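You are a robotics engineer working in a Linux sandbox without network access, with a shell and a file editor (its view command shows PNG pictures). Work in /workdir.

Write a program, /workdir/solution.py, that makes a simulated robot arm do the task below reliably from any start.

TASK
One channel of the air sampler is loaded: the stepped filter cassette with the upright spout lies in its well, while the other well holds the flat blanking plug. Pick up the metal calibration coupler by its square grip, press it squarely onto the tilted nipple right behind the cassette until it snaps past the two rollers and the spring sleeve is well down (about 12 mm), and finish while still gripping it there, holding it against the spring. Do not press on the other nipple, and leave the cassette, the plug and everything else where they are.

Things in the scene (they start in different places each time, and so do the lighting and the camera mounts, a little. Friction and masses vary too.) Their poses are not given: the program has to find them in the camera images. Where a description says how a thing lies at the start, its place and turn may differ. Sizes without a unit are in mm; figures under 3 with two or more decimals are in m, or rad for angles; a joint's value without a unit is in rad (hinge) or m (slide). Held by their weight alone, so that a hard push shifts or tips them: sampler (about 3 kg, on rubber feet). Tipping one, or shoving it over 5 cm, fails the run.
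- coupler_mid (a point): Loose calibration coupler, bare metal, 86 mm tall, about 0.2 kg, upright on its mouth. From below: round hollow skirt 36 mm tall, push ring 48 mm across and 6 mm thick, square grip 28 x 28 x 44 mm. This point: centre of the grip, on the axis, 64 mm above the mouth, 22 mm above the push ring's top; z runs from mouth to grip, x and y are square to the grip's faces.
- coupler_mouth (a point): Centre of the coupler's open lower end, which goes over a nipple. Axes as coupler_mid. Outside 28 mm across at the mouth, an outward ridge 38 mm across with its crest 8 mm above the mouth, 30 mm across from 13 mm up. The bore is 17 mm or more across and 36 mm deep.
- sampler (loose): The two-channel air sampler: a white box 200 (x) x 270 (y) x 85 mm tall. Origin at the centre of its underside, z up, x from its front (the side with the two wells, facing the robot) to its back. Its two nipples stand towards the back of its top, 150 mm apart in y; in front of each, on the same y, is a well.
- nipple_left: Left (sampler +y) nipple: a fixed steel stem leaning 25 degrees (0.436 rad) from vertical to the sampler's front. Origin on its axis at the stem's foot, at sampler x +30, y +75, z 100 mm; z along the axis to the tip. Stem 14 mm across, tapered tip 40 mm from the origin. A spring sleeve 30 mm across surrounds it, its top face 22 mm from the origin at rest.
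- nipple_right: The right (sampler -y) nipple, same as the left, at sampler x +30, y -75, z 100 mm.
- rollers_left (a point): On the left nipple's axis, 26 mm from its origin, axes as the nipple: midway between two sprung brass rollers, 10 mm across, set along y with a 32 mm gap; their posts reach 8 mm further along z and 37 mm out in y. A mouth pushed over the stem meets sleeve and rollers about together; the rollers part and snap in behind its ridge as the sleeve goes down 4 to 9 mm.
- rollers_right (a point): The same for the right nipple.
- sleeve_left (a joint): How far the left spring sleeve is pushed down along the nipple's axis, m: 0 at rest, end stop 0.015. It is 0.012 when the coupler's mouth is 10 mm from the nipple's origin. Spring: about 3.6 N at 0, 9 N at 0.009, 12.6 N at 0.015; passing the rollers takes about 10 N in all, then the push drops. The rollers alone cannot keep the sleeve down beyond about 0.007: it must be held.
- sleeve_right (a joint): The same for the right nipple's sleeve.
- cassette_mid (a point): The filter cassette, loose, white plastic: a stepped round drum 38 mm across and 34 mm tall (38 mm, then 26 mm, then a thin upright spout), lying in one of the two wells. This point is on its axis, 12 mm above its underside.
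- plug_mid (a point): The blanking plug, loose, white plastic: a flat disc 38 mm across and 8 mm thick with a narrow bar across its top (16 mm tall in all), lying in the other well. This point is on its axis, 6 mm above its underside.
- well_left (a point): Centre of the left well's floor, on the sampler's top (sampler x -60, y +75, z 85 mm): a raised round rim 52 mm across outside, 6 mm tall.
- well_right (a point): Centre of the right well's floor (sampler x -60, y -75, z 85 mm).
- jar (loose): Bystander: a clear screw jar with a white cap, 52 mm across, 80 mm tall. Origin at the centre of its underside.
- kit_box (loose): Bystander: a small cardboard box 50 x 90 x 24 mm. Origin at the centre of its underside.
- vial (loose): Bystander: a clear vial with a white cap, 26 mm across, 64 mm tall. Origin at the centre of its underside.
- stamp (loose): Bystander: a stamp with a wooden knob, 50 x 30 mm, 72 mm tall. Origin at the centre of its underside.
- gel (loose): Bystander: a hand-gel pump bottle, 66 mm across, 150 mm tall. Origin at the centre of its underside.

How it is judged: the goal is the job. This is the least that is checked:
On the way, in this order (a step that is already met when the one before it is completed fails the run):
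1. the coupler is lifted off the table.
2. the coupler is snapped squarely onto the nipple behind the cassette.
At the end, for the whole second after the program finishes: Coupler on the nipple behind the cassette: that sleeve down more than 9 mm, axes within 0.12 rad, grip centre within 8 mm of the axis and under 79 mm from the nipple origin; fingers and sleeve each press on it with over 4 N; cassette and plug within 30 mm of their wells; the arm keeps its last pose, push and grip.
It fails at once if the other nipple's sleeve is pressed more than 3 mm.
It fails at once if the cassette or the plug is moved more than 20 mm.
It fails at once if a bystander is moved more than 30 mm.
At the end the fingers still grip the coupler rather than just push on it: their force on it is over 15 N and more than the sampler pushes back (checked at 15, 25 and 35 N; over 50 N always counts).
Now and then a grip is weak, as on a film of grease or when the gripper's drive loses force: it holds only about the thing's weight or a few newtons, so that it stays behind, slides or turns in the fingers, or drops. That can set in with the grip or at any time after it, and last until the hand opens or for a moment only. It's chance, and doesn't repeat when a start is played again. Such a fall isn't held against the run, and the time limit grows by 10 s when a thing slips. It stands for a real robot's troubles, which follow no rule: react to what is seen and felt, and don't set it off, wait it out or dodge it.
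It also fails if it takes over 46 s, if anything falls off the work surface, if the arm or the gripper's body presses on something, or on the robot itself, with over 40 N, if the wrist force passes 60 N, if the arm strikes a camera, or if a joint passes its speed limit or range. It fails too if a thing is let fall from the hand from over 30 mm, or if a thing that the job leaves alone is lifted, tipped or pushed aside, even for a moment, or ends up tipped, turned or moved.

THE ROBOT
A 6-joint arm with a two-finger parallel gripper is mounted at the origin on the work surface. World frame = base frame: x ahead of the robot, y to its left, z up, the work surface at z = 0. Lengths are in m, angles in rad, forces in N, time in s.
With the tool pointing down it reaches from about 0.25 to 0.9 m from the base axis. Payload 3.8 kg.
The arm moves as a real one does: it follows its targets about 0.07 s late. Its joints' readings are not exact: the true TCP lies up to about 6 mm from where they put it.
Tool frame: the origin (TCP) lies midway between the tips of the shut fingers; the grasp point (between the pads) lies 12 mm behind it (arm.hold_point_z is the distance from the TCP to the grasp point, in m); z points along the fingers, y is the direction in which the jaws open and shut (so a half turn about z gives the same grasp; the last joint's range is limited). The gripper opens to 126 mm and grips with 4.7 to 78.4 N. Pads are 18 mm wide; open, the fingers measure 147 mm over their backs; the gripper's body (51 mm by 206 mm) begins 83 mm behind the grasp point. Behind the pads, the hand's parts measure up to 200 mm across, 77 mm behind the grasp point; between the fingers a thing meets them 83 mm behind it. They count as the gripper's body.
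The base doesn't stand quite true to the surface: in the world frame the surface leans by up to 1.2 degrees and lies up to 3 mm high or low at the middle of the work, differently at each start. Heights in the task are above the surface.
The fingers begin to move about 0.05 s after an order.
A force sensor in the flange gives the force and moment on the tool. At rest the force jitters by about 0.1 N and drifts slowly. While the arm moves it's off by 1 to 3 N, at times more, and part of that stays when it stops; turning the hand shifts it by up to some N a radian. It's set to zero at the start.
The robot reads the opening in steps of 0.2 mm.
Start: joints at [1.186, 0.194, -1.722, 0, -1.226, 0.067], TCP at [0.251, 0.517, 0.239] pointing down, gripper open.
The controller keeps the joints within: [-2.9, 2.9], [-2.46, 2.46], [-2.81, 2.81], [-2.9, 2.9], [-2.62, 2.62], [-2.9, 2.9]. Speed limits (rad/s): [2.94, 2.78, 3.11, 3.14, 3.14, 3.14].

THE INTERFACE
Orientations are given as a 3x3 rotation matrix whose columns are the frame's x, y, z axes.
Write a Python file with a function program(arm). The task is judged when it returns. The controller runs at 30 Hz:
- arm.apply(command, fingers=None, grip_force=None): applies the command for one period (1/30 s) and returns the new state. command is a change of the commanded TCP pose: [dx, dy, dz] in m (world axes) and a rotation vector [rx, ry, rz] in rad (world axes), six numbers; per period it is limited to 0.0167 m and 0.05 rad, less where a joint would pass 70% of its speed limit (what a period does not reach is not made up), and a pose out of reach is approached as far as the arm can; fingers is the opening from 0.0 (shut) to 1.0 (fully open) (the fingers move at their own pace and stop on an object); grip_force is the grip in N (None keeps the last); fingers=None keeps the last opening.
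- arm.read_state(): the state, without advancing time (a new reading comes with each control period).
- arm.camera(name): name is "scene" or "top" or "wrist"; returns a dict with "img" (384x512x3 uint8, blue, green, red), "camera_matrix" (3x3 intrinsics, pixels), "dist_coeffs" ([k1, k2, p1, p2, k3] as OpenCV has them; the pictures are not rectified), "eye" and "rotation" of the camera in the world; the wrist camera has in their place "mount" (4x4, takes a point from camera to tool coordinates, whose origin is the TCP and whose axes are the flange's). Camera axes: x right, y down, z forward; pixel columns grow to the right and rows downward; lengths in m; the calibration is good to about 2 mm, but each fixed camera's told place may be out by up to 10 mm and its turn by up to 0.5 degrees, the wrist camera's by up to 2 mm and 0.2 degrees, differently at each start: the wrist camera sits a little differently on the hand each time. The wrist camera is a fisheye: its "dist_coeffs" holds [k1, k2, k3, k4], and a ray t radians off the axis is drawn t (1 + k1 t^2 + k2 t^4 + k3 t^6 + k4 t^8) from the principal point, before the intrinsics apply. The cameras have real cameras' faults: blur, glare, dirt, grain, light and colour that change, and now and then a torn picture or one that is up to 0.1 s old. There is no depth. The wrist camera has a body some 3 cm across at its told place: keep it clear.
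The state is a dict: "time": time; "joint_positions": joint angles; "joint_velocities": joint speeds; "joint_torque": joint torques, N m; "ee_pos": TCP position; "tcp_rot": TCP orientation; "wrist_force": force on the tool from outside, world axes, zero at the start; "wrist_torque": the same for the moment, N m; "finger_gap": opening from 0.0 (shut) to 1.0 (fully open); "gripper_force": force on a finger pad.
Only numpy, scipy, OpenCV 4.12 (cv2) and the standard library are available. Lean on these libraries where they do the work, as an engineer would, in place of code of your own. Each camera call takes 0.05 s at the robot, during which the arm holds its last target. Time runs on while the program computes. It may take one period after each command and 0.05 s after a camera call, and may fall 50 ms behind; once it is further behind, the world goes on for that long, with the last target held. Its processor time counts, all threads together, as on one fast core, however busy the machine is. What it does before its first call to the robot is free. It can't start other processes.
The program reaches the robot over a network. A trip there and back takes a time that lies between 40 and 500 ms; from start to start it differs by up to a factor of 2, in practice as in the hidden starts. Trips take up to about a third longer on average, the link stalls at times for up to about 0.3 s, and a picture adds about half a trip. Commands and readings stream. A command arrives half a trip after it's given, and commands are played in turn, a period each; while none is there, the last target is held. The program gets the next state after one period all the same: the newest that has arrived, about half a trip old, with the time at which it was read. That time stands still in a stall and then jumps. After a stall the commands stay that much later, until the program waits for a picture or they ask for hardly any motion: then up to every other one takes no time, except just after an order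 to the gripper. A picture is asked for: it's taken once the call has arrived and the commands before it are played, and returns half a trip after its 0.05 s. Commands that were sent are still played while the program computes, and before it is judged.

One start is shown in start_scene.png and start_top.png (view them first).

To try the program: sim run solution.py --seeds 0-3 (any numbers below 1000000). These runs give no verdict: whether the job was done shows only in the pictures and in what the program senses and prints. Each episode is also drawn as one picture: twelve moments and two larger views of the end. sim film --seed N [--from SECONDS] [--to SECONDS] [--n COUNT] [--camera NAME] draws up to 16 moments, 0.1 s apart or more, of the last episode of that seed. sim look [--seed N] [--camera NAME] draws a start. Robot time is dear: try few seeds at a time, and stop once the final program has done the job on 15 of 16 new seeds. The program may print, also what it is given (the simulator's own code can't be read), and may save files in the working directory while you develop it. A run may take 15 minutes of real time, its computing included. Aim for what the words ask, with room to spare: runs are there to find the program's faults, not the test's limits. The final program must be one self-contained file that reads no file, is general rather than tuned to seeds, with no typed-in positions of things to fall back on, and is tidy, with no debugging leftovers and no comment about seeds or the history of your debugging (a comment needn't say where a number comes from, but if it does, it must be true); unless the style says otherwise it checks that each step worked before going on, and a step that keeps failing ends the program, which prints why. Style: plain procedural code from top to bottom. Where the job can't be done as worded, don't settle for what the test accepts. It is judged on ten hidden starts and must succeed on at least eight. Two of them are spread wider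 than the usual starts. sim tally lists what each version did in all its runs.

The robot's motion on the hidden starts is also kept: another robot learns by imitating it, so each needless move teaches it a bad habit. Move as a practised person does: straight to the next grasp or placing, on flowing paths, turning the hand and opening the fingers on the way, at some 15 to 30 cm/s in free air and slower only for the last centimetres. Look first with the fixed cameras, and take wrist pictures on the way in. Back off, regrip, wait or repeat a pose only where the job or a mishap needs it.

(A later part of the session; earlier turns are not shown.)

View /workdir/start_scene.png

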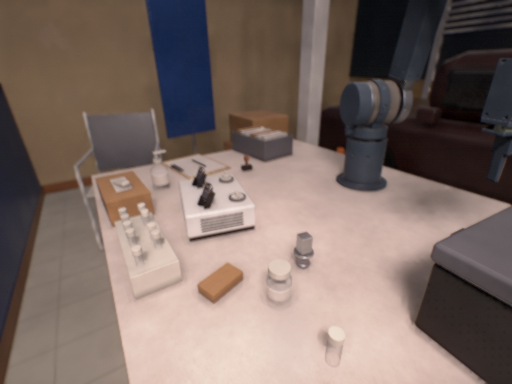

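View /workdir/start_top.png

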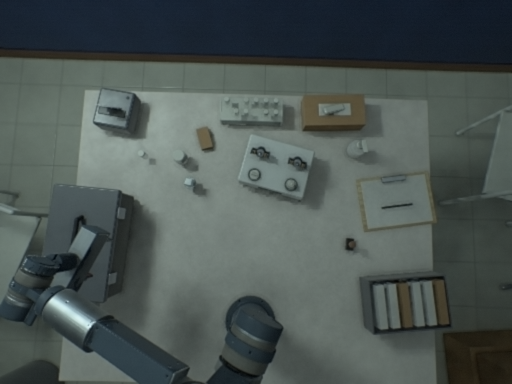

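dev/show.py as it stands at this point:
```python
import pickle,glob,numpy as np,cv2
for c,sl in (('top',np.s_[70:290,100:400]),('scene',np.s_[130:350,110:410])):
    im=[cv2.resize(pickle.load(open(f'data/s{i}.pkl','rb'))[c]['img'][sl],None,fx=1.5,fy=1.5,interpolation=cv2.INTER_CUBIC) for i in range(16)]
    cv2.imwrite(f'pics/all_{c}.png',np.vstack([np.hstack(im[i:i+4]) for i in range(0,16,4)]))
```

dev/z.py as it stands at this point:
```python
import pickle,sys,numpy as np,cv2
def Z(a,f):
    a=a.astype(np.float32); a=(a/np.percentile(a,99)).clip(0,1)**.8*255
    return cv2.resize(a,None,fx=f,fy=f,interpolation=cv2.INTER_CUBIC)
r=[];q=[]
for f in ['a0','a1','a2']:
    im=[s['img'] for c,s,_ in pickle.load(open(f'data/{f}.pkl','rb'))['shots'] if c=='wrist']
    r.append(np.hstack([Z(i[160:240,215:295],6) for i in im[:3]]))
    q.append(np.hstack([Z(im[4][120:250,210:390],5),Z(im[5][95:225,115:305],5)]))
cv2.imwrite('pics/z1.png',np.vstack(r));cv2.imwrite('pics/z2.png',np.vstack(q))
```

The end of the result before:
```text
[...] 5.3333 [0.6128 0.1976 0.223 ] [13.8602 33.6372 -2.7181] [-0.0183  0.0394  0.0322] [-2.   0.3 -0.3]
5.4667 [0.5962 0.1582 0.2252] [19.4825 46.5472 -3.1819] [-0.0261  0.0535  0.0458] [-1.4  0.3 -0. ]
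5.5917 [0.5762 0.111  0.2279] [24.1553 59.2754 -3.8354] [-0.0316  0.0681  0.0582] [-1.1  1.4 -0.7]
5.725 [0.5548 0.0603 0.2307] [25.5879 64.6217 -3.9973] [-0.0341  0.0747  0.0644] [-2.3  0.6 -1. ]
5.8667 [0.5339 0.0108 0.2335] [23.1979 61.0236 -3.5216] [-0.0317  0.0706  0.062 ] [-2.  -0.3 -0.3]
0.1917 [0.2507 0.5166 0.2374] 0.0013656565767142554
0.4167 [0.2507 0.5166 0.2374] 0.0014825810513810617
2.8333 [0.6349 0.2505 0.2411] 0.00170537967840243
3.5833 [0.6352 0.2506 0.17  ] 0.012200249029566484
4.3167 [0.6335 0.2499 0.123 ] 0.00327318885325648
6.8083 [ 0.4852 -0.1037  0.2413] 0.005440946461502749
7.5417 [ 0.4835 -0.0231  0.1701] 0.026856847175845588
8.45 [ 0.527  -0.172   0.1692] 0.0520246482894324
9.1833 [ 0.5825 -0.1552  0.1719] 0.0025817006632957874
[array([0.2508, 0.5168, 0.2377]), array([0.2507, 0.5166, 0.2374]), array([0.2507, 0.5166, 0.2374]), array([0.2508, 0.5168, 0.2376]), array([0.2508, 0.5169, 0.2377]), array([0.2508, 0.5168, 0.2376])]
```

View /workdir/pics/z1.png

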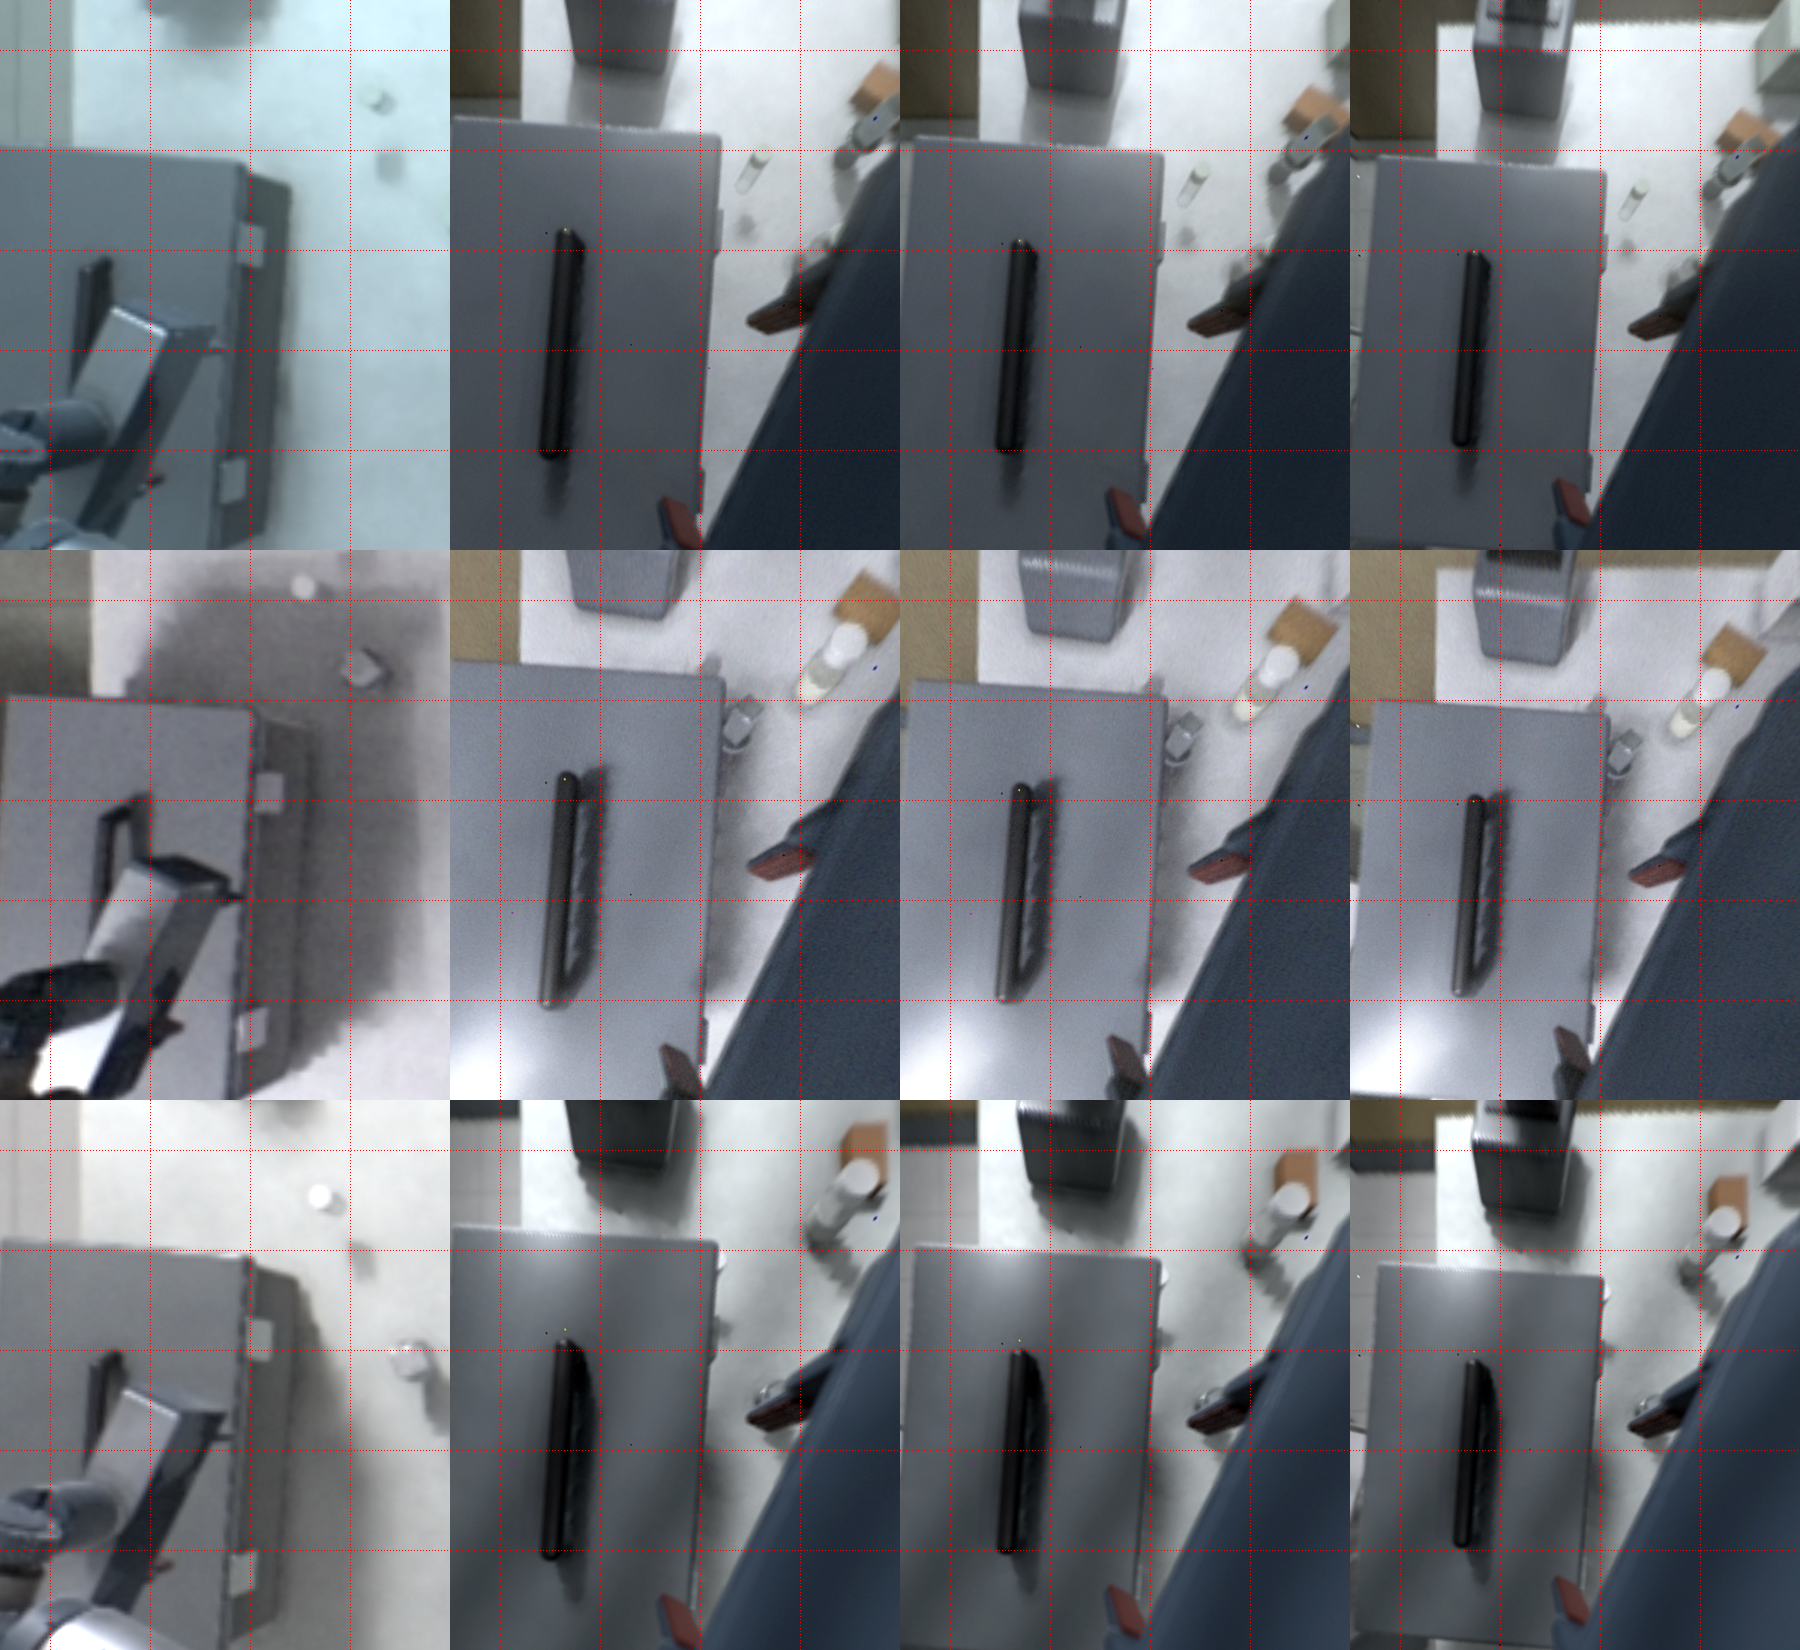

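```bash
cd /workdir; cat > dev/vis.py <<'E'
"""Press the calibration coupler onto the nipple behind the filter cassette."""
import itertools

import cv2
import numpy as np
from scipy.optimize import least_squares
from scipy.spatial.transform import Rotation

cv2.setNumThreads(1)

X, Y, Z = np.eye(3)


# ---------------------------------------------------------------- geometry

def turn(rotvec):
    return Rotation.from_rotvec(rotvec).as_matrix()


def rotvec(rot):
    return Rotation.from_matrix(rot).as_rotvec()


def unit(v):
    return v / (np.linalg.norm(v, axis=-1, keepdims=True) + 1e-12)


def pose(pos=(0, 0, 0), rot=np.eye(3)):
    """A 4x4 rigid transform."""
    frame = np.eye(4)
    frame[:3, :3], frame[:3, 3] = rot, pos
    return frame


def place(frame, points):
    return np.asarray(points) @ frame[:3, :3].T + frame[:3, 3]


def nudged(frame, change):
    """The frame shifted and turned along its own axes by six numbers."""
    return frame @ pose(change[:3], turn(change[3:6]))


def grid(xs, ys, z):
    x, y = np.meshgrid(xs, ys, indexing="ij")
    return np.dstack([x, y, np.full_like(x, z)])


def circle(radius, z, count=24):
    a = np.arange(count) * 2 * np.pi / count
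    return np.c_[radius * np.cos(a), radius * np.sin(a), np.full(count, z)]


def box(xs, ys, zs):
    return np.array(list(itertools.product(xs, ys, zs)))


# The coupler as convex parts; its frame lies at the centre of the grip.
MOUTH = np.array([0, 0, -0.064])
COUPLER_PARTS = [
    box((-0.0137, 0.0137), (-0.0137, 0.0137), (-0.022, 0.0215)),
    np.r_[circle(0.024, -0.0225), circle(0.024, -0.0275)],
    np.r_[circle(0.015, -0.051), circle(0.019, -0.056), circle(0.014, -0.064)],
    np.r_[circle(0.015, -0.028), circle(0.015, -0.051)],
]

# The sampler; side is +1 for the left channel and -1 for the right.
SIDES = (1, -1)
LEAN = 0.436
NIPPLE = {s: pose((0.03, 0.075 * s, 0.1), turn(-LEAN * Y)) for s in SIDES}
WELL = {s: pose((-0.06, 0.075 * s, 0.085)) for s in SIDES}
ROLLERS = np.array([place(NIPPLE[s], (0, y, 0.026)) for s in SIDES for y in (0.021, -0.021)])
SAMPLER_BOX = box((-0.1, 0.1), (-0.135, 0.135), (0, 0.085))

FULL_OPENING = 0.126


# ----------------------------------------------------------------- cameras

def make_view(shot, state):
    """A picture with its camera's pose and the parts of the hand that hide some of it."""
    image = shot["img"]
    median = cv2.medianBlur(image, 3)
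    image = np.where(cv2.absdiff(image, median) > 50, median, image).astype(np.float32)
    gray = cv2.GaussianBlur(cv2.cvtColor(image, cv2.COLOR_BGR2GRAY), (0, 0), 0.6)
    view = dict(image=image, gray=gray, log=np.log(gray + 8), matrix=shot["camera_matrix"],
                dist=shot["dist_coeffs"], fisheye="mount" in shot, hand=[])
    if not view["fisheye"]:
        view["pose"] = pose(shot["eye"], shot["rotation"])
        return view
    view["tool"] = tool = pose(state["ee_pos"], state["tcp_rot"])
    view["pose"] = tool @ shot["mount"]
    half = state["finger_gap"] * FULL_OPENING / 2
    parts = [box((-0.029, 0.029), (-0.1, 0.1), (-0.11, -0.092))]
    for s in SIDES:
        parts.append(box((-0.011, 0.011), (s * (half - 0.001), s * (half + 0.012)), (-0.04, 0.002)))
        parts.append(box((-0.015, 0.015), (s * (half + 0.002), s * (half + 0.03)), (-0.09, -0.035)))
    view["hand"] = [place(tool, part) for part in parts]
    return view


def project(view, points):
    """Pixels of an array of world points of any shape."""
    local = (points - view["pose"][:3, 3]) @ view["pose"][:3, :3]
    radius = np.hypot(local[..., 0], local[..., 1]) + 1e-9
    if view["fisheye"]:
        t, terms = np.arctan2(radius, local[..., 2]), view["dist"]
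    else:
        t, terms = radius / np.maximum(local[..., 2], 1e-3), view["dist"][[0, 1, 4]]
    scale = t * np.polyval(np.r_[terms[::-1], 1], t * t) / radius
    return local[..., :2] * scale[..., None] * np.diag(view["matrix"])[:2] + view["matrix"][:2, 2]


def sample(image, pixels):
    where = pixels.astype(np.float32).reshape(-1, pixels.shape[-2], 2)
    values = cv2.remap(image, where, None, cv2.INTER_LINEAR, borderMode=cv2.BORDER_REPLICATE)
    return values.reshape(pixels.shape[:-1] + image.shape[2:])


def hull(view, part):
    """A convex part's silhouette: its corners, their pixels and each side's outward normal."""
    pixels = project(view, part)
    order = cv2.convexHull(pixels.astype(np.float32), returnPoints=False)[:, 0]
    along = unit(np.roll(pixels[order], -1, 0) - pixels[order])
    return part[order], pixels[order], np.c_[along[:, 1], -along[:, 0]]


def covered(hulls, pixels, margin=0.0):
    """Which of the pixels lie inside any of the silhouettes."""
    inside = np.zeros(pixels.shape[:-1], bool)
    for _, corners, normals in hulls:
        inside |= (pixels @ normals.T - (corners * normals).sum(1)).max(-1) < margin
    return inside


# ------------------------------------------------------ seeing the coupler

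def coupler_outline(view, coupler):
    """Points along the coupler's visible outline, and its outward normals in the picture."""
    hulls = [hull(view, place(coupler, part)) for part in COUPLER_PARTS]
    hand = [hull(view, part) for part in view["hand"]]
    points, normals = [], []
    for i, (corners, pixels, outward) in enumerate(hulls):
        lengths = np.linalg.norm(np.roll(pixels, -1, 0) - pixels, axis=1)
        ends = np.r_[0, np.cumsum(lengths)]
        at = np.interp(np.arange(0.5, ends[-1], 1.5), ends, np.arange(len(ends)))
        k = at.astype(int)
        edge = corners[k] + (at - k)[:, None] * (np.roll(corners, -1, 0) - corners)[k]
        seen = ~covered(hulls[:i] + hulls[i + 1:] + hand, project(view, edge), 0.3)
        points.append(edge[seen])
        normals.append(outward[k][seen])
    return np.concatenate(points), np.concatenate(normals)


def edge_support(view, pixels, normals):
    """How well (0 to 1) the picture's edges follow outlines; the last axes are point, pixel."""
    if "slope" not in view:
        view["slope"] = np.dstack([cv2.Sobel(view["log"], -1, 1 - i, i, scale=1 / 8) for i in (0, 1)])
    slope = sample(view["slope"], pixels)
    across = slope[..., 0] * normals[:, 0] + slope[..., 1] * normals[:, 1]
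    size = np.hypot(slope[..., 0], slope[..., 1]) + 1e-6
    aligned = np.square(np.square(across / size))
    support = aligned * size / (size + 0.02) * np.where(across > 0, 1.0, 0.6)
    return support.sum(-1) / max(len(normals), 20)


def search_coupler(view, guesses, shifts):
    """The best supported of some poses, each tried with all the world shifts."""
    best = (-1.0, None)
    for guess in guesses:
        points, normals = coupler_outline(view, guess)
        if len(points) == 0:
            continue
        moves = project(view, guess[:3, 3] + shifts) - project(view, guess[:3, 3])
        support = edge_support(view, project(view, points) + moves[:, None], normals)
        if support.max() > best[0]:
            best = (support.max(), pose(shifts[support.argmax()]) @ guess)
    return best


def fit_coupler(view, guess, spread):
    """Pull the outline onto the nearest edges; spread is the guess's doubt along its own axes."""
    spread = np.r_[spread, 0.3]  # the seventh unknown is how far blur moves every edge, pixels
    change = np.zeros(7)
    steps = np.arange(-3, 3.01, 0.2)
    for reach in (2.5, 2.0, 1.5, 1.2, 1.2):
        coupler = nudged(guess, change * spread)
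        points, normals = coupler_outline(view, coupler)
        if len(points) < 10:
            return 0.0, guess
        pixels = project(view, points)
        line = pixels[:, None] + steps[:, None] * normals[:, None]
        outer, inner = (sample(view["gray"], line + d * normals[:, None]) for d in (0.6, -0.6))
        rise = (outer - inner) / (outer + inner + 16).mean(1, keepdims=True)
        rise = np.maximum(rise, -0.5 * rise)
        peaks = (rise >= np.roll(rise, 1, 1)) & (rise >= np.roll(rise, -1, 1))
        merit = rise * peaks * np.exp(-0.5 * (steps / reach) ** 2)
        error = steps[merit.argmax(1)] - change[6] * spread[6]
        weight = merit.max(1) / (merit.max(1) + 0.02) / (1 + (2 * error / reach) ** 2)
        local = place(np.linalg.inv(coupler), points)
        columns = [((project(view, place(nudged(coupler, d), local)) - pixels) * normals).sum(1)
                   for d in np.eye(6) * 1e-4]
        jacobian = np.c_[np.transpose(columns) / 1e-4, np.ones(len(points))] * spread
        weighted = jacobian.T * weight / 0.6 ** 2
        change += np.linalg.solve(weighted @ jacobian + np.eye(7), weighted @ error - change)
    coupler = nudged(guess, change * spread)
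    return edge_support(view, project(view, place(coupler, local)), normals), coupler


def upright_poses(pos, step):
    return [pose(pos, turn(yaw * Z)) for yaw in np.radians(np.arange(0, 90, step))]


def table_shifts(reach, step):
    span = np.arange(-reach, reach + step / 2, step)
    return grid(span, span, 0).reshape(-1, 3)


def strongest_places(score, places, count, apart):
    """The highest peaks of a score map, as (score, place)."""
    score, peaks = score.copy(), []
    for _ in range(count):
        i = np.unravel_index(score.argmax(), score.shape)
        peaks.append((score[i], places[i]))
        score[max(i[0] - apart, 0):i[0] + apart + 1, max(i[1] - apart, 0):i[1] + apart + 1] = -9
    return peaks


def find_upright_coupler(scene, top, sampler):
    """Likely poses of the standing coupler from the fixed cameras, best first."""
    table = grid(np.arange(0.2, 0.8, 0.005), np.arange(-0.45, 0.48, 0.005), 0)
    sideways = unit(np.cross(table - scene["pose"][:3, 3], Z))
    away = np.cross(Z, sideways)

    def darker_inside(offset, outward):
        outer, inner = (sample(scene["log"], project(scene, table + offset + d * outward))
                        for d in (0.005, -0.005))
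        return np.tanh((outer - inner) / 0.15)

    profile = ((0.017, 0.082), (0.017, 0.066), (0.024, 0.038), (0.017, 0.01))
    borders = [np.mean([darker_inside(s * w * sideways + h * Z, s * sideways) for w, h in profile], 0)
               for s in SIDES]
    borders.append((darker_inside(0.014 * away + 0.086 * Z, Z) + darker_inside(-0.013 * away, -Z)) / 2)
    score = (np.mean(borders, 0) + np.min(borders, 0)) / 2
    score[covered([hull(scene, place(sampler, SAMPLER_BOX))], project(scene, table), 2)] = -1
    found = []
    for darkness, spot in strongest_places(score, table, 6, 8):
        guesses = upright_poses(spot - MOUTH, 22.5)
        from_side, coupler = search_coupler(scene, guesses, table_shifts(0.006, 0.002))
        from_above, overhead = search_coupler(top, [coupler], table_shifts(0.027, 0.003))
        coupler[:3, 3] = (coupler[:3, 3] + 2 * overhead[:3, 3]) / 3
        found.append((from_side + from_above + darkness / 2, coupler, (darkness, from_side, from_above)))
    return sorted(found, key=lambda item: -item[0])


def locate_upright_coupler(view, rough):
    _, guess = search_coupler(view, upright_poses(rough[:3, 3], 10), table_shifts(0.03, 0.002))
    return fit_coupler(view, guess, (0.005, 0.005, 0.004, 0.008, 0.008, 0.2))


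# ------------------------------------------------------ seeing the sampler

def find_sampler(top):
    """Rough pose from above: two dark rims 150 mm apart with a dark nipple behind each."""
    plane = grid(np.arange(0.2, 0.95, 0.003), np.arange(-0.55, 0.55, 0.003), 0.09)
    flat = sample(top["log"], project(top, plane))
    span = np.arange(-11, 12) * 0.003
    radius = np.linalg.norm(grid(span, span, 0), axis=2)
    rim = -np.exp(-0.5 * ((radius - 0.0235) / 0.004) ** 2).astype(np.float32)
    match = cv2.matchTemplate(flat, rim, cv2.TM_CCOEFF_NORMED)
    rims = strongest_places(match, plane[11:-11, 11:-11], 12, 8)
    bar = np.linspace((0, -0.03, 0.02), (0, 0.03, 0.02), 9)
    blank = np.linspace((-0.08, 0, 0.085), (0.08, 0, 0.085), 9)
    best, best_score = None, 0.6
    for (left_match, left), (right_match, right) in itertools.permutations(rims, 2):
        if abs(np.linalg.norm(left - right) - 0.15) > 0.01:
            continue
        y = unit(left - right)
        x = np.cross(y, Z)
        sampler = pose((left + right) / 2 * (1, 1, 0) + 0.06 * x, np.c_[x, y, Z])
        white = np.median(sample(top["log"], project(top, place(sampler, blank))))
        dark = max(sample(top["log"], project(top, place(sampler @ NIPPLE[s], bar))).mean() for s in SIDES)
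        score = min(left_match, right_match) + min(white - dark, 0.5)
        if white - dark > 0.15 and score > best_score:
            best, best_score = sampler, score
    find_sampler.score=best_score
    return best


def fit_sampler(view, guess, reach, held=None):
    """Refine the sampler's pose on its four brass rollers; None if they are not seen."""
    blue, green, red = cv2.split(cv2.GaussianBlur(view["image"], (0, 0), 0.7))
    blank = grid(np.linspace(-0.02, 0.08, 6), np.linspace(-0.02, 0.02, 4), 0.085).reshape(-1, 3)
    white = np.median(sample(view["image"], project(view, place(guess, blank))), 0) + 1
    blue, red = blue / white[0], red / white[2]
    brass = np.clip((red - blue) / (red + blue + 0.3), 0, None)
    shifts = table_shifts(reach, 0.002)
    best = -1
    for yaw in np.arange(-0.08, 0.081, 0.02):
        turned = guess @ pose(rot=turn(yaw * Z))
        score = np.sqrt(sample(brass, project(view, place(turned, ROLLERS) + shifts[:, None]))).sum(1)
        for aside in (0.016 * X, -0.016 * X, 0.012 * Y, -0.012 * Y):
            around = project(view, place(turned, ROLLERS + aside) + shifts[:, None])
            score -= np.sqrt(sample(brass, around)).sum(1) / 4
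        if score.max() > best:
            best, sampler = score.max(), pose(shifts[score.argmax()]) @ turned
    window = grid(np.linspace(-0.012, 0.012, 25), np.linspace(-0.009, 0.009, 19), 0).reshape(-1, 3)
    window = window @ NIPPLE[1][:3, :3].T
    spread = np.array([0.01, 0.01, 0.005, 0.01, 0.001, 0.1])
    start = sampler
    for _ in range(3):
        pixels = project(view, place(sampler, ROLLERS[:, None] + window))
        colour = sample(brass, pixels)
        peak = colour.max(1, keepdims=True) + 1e-6
        weight = np.clip(colour / peak - 0.35, 0, 0.35) + 1e-9
        centres = (pixels * weight[..., None]).sum(1) / weight.sum(1, keepdims=True)

        def misfit(change):
            error = project(view, place(nudged(start, change * spread), ROLLERS)) - centres
            return np.r_[error.ravel() / 0.3, change]

        fit = least_squares(misfit, np.zeros(6), method="lm")
        sampler = nudged(start, fit.x * spread)
    return sampler, peak.ravel(), fit.fun[:8]*.3
E
cat > dev/t3.py <<'E'
import pickle,time,sys; sys.path.insert(0,'dev')
from vis import *
np.set_printoptions(precision=3,suppress=True,linewidth=200)
for i in range(16):
    d=pickle.load(open(f'data/s{i}.pkl','rb')); t0=time.time(); top,sc=make_view(d['top'],0),make_view(d['scene'],0)
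    t=time.time(); s=find_sampler(top); t1=time.time(); c=find_upright_coupler(sc,top,s)
    print(i,'%.2f'%find_sampler.score,s[:2,3],round(np.degrees(rotvec(s[:3,:3])[2])),*[f'| {a:.2f} {b[:2,3]} {np.round(e,2)}' for a,b,e in c[:2]],'%.2f %.2f %.2f'%(t-t0,t1-t,time.time()-t1))
def draw(v,pts,c,h=40,f=6):
    c=project(v,c).astype(int); a=cv2.getRectSubPix(v['image'],(2*h+1,2*h+1),tuple(map(float,c)))
    a=cv2.resize(((a/np.percentile(a,99)).clip(0,1)*255).astype(np.uint8),None,fx=f,fy=f,interpolation=cv2.INTER_CUBIC)
    for p in (project(v,pts)-c+h+.5)*f-.5: cv2.circle(a,tuple(np.round(p).astype(int).tolist()),1,(0,0,255),-1)
    return a
rows=[]
for i in range(3):
    V=[make_view(s,st) for _,s,st in pickle.load(open(f'data/a{i}.pkl','rb'))['shots']]
    S=find_sampler(V[0]); c=find_upright_coupler(V[1],V[0],S)[0][1]; r=[]
    print('rough',c[:3,3]*1000,np.degrees(rotvec(c[:3,:3])),S[:3,3]*1000)
    for v in V[2:5]:
        t=time.time(); s,C=locate_upright_coupler(v,c); print('%.2f'%s,C[:3,3]*1000,np.degrees(rotvec(C[:3,:3])),'%.3f'%(time.time()-t)); r.append(draw(v,coupler_outline(v,C)[0],C[:3,3],30,6))
    for v in V[5:]:
        t=time.time(); F,pk,e=fit_sampler(v,S,.026); print((F@NIPPLE[1])[:3,3]*1000,(F@NIPPLE[-1])[:3,3]*1000,np.degrees(rotvec(F[:3,:3])),pk,e.round(2),'%.3f'%(time.time()-t))
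    rows.append(np.hstack(r))
cv2.imwrite('pics/z1.png',np.vstack(rows))
E
OMP_NUM_THREADS=1 python3 dev/t3.py
```

View /workdir/pics/z1.png

```text
0 1.27 [ 0.649 -0.19 ] -17 | 1.38 [0.443 0.251] [0.75 0.52 0.48] | 1.35 [ 0.355 -0.378] [0.51 0.41 0.69] 0.00 0.01 0.05
1 1.15 [ 0.58  -0.078] 15 | 1.80 [0.618 0.25 ] [0.95 0.7  0.62] | 1.08 [0.784 0.14 ] [0.67 0.37 0.37] 0.00 0.01 0.05
2 1.25 [ 0.6   -0.131] -14 | 1.60 [0.509 0.259] [0.85 0.66 0.52] | 0.97 [ 0.337 -0.382] [0.44 0.35 0.39] 0.00 0.01 0.04
3 1.28 [ 0.552 -0.21 ] 3 | 1.64 [0.597 0.266] [0.77 0.66 0.59] | 0.91 [ 0.641 -0.381] [0.55 0.33 0.3 ] 0.00 0.01 0.04
4 1.25 [ 0.561 -0.034] -14 | 1.36 [0.442 0.311] [0.74 0.58 0.41] | 1.00 [0.682 0.041] [0.62 0.42 0.27] 0.00 0.01 0.04
5 1.11 [0.522 0.001] -8 | 1.72 [0.551 0.227] [0.91 0.65 0.62] | 1.21 [ 0.323 -0.41 ] [0.51 0.35 0.6 ] 0.00 0.01 0.05
6 1.11 [ 0.653 -0.088] -4 | 1.07 [ 0.784 -0.014] [0.53 0.38 0.43] | 0.86 [0.657 0.314] [0.55 0.34 0.24] 0.00 0.01 0.05
7 1.27 [ 0.58  -0.045] -9 | 1.26 [0.472 0.356] [0.51 0.55 0.46] | 0.99 [0.688 0.008] [0.67 0.42 0.24] 0.00 0.01 0.05
8 1.22 [ 0.511 -0.029] 9 | 1.09 [0.32  0.309] [0.55 0.49 0.33] | 0.80 [0.594 0.096] [0.42 0.36 0.23] 0.00 0.01 0.04
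9 1.13 [ 0.67 -0.04] 9 | 1.36 [0.557 0.344] [0.63 0.58 0.47] | 1.22 [ 0.317 -0.374] [0.43 0.28 0.72] 0.00 0.01 0.04
10 1.22 [ 0.614 -0.161] -13 | 1.57 [0.372 0.309] [0.92 0.63 0.48] | 1.12 [ 0.725 -0.118] [0.75 0.52 0.23] 0.00 0.01 0.04
11 1.03 [ 0.613 -0.206] -15 | 1.63 [0.523 0.308] [0.94 0.7  0.46] | 1.22 [ 0.29  -0.417] [0.48 0.27 0.71] 0.00 0.01 0.04
12 1.16 [ 0.507 -0.07 ] -10 | 1.28 [0.398 0.364] [0.56 0.61 0.38] | 1.13 [ 0.792 -0.003] [0.68 0.43 0.36] 0.00 0.01 0.04
13 1.20 [ 0.66 -0.03] -8 | 1.62 [0.345 0.341] [0.89 0.66 0.51] | 1.19 [ 0.322 -0.42 ] [0.47 0.32 0.62] 0.00 0.01 0.04
14 1.10 [ 0.5   -0.163] 13 | 1.79 [0.607 0.183] [0.99 0.78 0.51] | 0.88 [0.744 0.169] [0.52 0.32 0.3 ] 0.00 0.01 0.04
15 1.18 [ 0.591 -0.088] -16 | 1.66 [0.369 0.286] [0.98 0.74 0.43] | 1.14 [0.755 0.244] [0.5  0.45 0.44] 0.00 0.01 0.04
rough [ 357. -378.   64.] [ 0.   0.  67.5] [ 648.769 -189.896    0.   ]
0.11 [ 328.605 -376.037   63.587] [-0.001 -0.009 11.436] 0.022
0.10 [ 350.411 -368.004   63.959] [-0.009 -0.007 20.29 ] 0.027
0.08 [ 342.332 -368.513   62.341] [ 0.007 -0.019  1.537] 0.027
[ 687.988 -123.953   94.75 ] [ 644.183 -267.414   94.598] [  0.057  -0.008 -16.98 ] [0.209 0.187 0.239 0.244] [-0.27  0.22  0.39 -0.25 -0.49 -0.12  0.37  0.14] 0.021
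[ 687.364 -125.331   95.718] [ 643.787 -268.862   95.594] [  0.047  -0.007 -16.888] [0.211 0.226 0.267 0.279] [-0.26  0.22  0.43 -0.2  -0.52 -0.3   0.37  0.29] 0.017
[ 687.222 -123.331   97.819] [ 644.106 -266.999   97.012] [  0.306  -0.047 -16.705] [0.26  0.243 0.287 0.285] [-0.15  0.3   0.34 -0.35 -0.53 -0.05  0.37  0.11] 0.017
[ 688.464 -124.179   99.31 ] [ 644.736 -267.661   98.474] [  0.316  -0.051 -16.949] [0.235 0.239 0.307 0.312] [-0.03  0.    0.15  0.03 -0.35 -0.13  0.26  0.1 ] 0.018
rough [618. 250.  64.] [ 0.   0.  22.5] [580.414 -78.315   0.   ]
0.63 [614.949 238.013  63.436] [ 0.173 -0.018 83.893] 0.028
0.64 [616.078 239.235  63.443] [ 0.04   0.018 45.613] 0.031
0.67 [615.727 239.092  62.468] [-0.04  -0.028 -1.514] 0.029
[589.078 -10.427  92.994] [ 628.644 -155.115   93.063] [-0.026 -0.003 15.294] [0.252 0.249 0.243 0.297] [-0.19  0.01  0.17 -0.1  -0.11  0.26  0.13 -0.19] 0.017
[588.811 -12.524  93.185] [ 629.228 -156.976   92.893] [ 0.111  0.018 15.631] [0.254 0.258 0.303 0.384] [-0.16  0.04  0.18 -0.1  -0.17  0.2   0.17 -0.16] 0.016
[587.655  -9.893  95.803] [ 627.532 -154.489   94.397] [ 0.533  0.077 15.418] [0.311 0.335 0.318 0.402] [ 0.04  0.64  0.13 -0.83 -0.59  0.17  0.46  0.03] 0.015
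[591.102  -9.689  96.415] [ 630.836 -154.32    94.646] [ 0.671  0.096 15.362] [0.316 0.35  0.422 0.446] [ 0.07  0.47  0.1  -0.65 -0.61  0.22  0.5  -0.03] 0.016
rough [509. 259.  64.] [ 0.   0.  67.5] [ 600.278 -130.772    0.   ]
0.62 [493.365 249.09   63.874] [-0.137  0.036 79.261] 0.028
0.53 [494.481 250.418  63.714] [ 0.098  0.147 80.662] 0.032
0.59 [493.644 249.663  65.818] [-0.007  0.054 75.876] 0.035
[631.609 -65.018  93.131] [ 593.712 -210.151   92.498] [  0.241  -0.029 -14.634] [0.258 0.258 0.295 0.303] [-0.04  0.08  0.06 -0.07 -0.38 -0.09  0.38  0.07] 0.017
[631.343 -65.834  92.646] [ 593.417 -210.959   92.093] [  0.21   -0.029 -14.645] [0.321 0.316 0.301 0.297] [-0.21  0.17  0.31 -0.12 -0.43 -0.39  0.36  0.34] 0.016
[629.997 -63.602  95.964] [ 593.622 -209.121   95.051] [  0.347  -0.042 -14.034] [0.222 0.246 0.306 0.308] [-0.07  0.37  0.23 -0.5  -0.5   0.17  0.38 -0.03] 0.015
[632.167 -65.254  96.188] [ 595.094 -210.6     96.045] [  0.054  -0.007 -14.309] [0.204 0.23  0.298 0.288] [-0.05  0.04  0.08  0.07 -0.16 -0.39  0.13  0.3 ] 0.016
```

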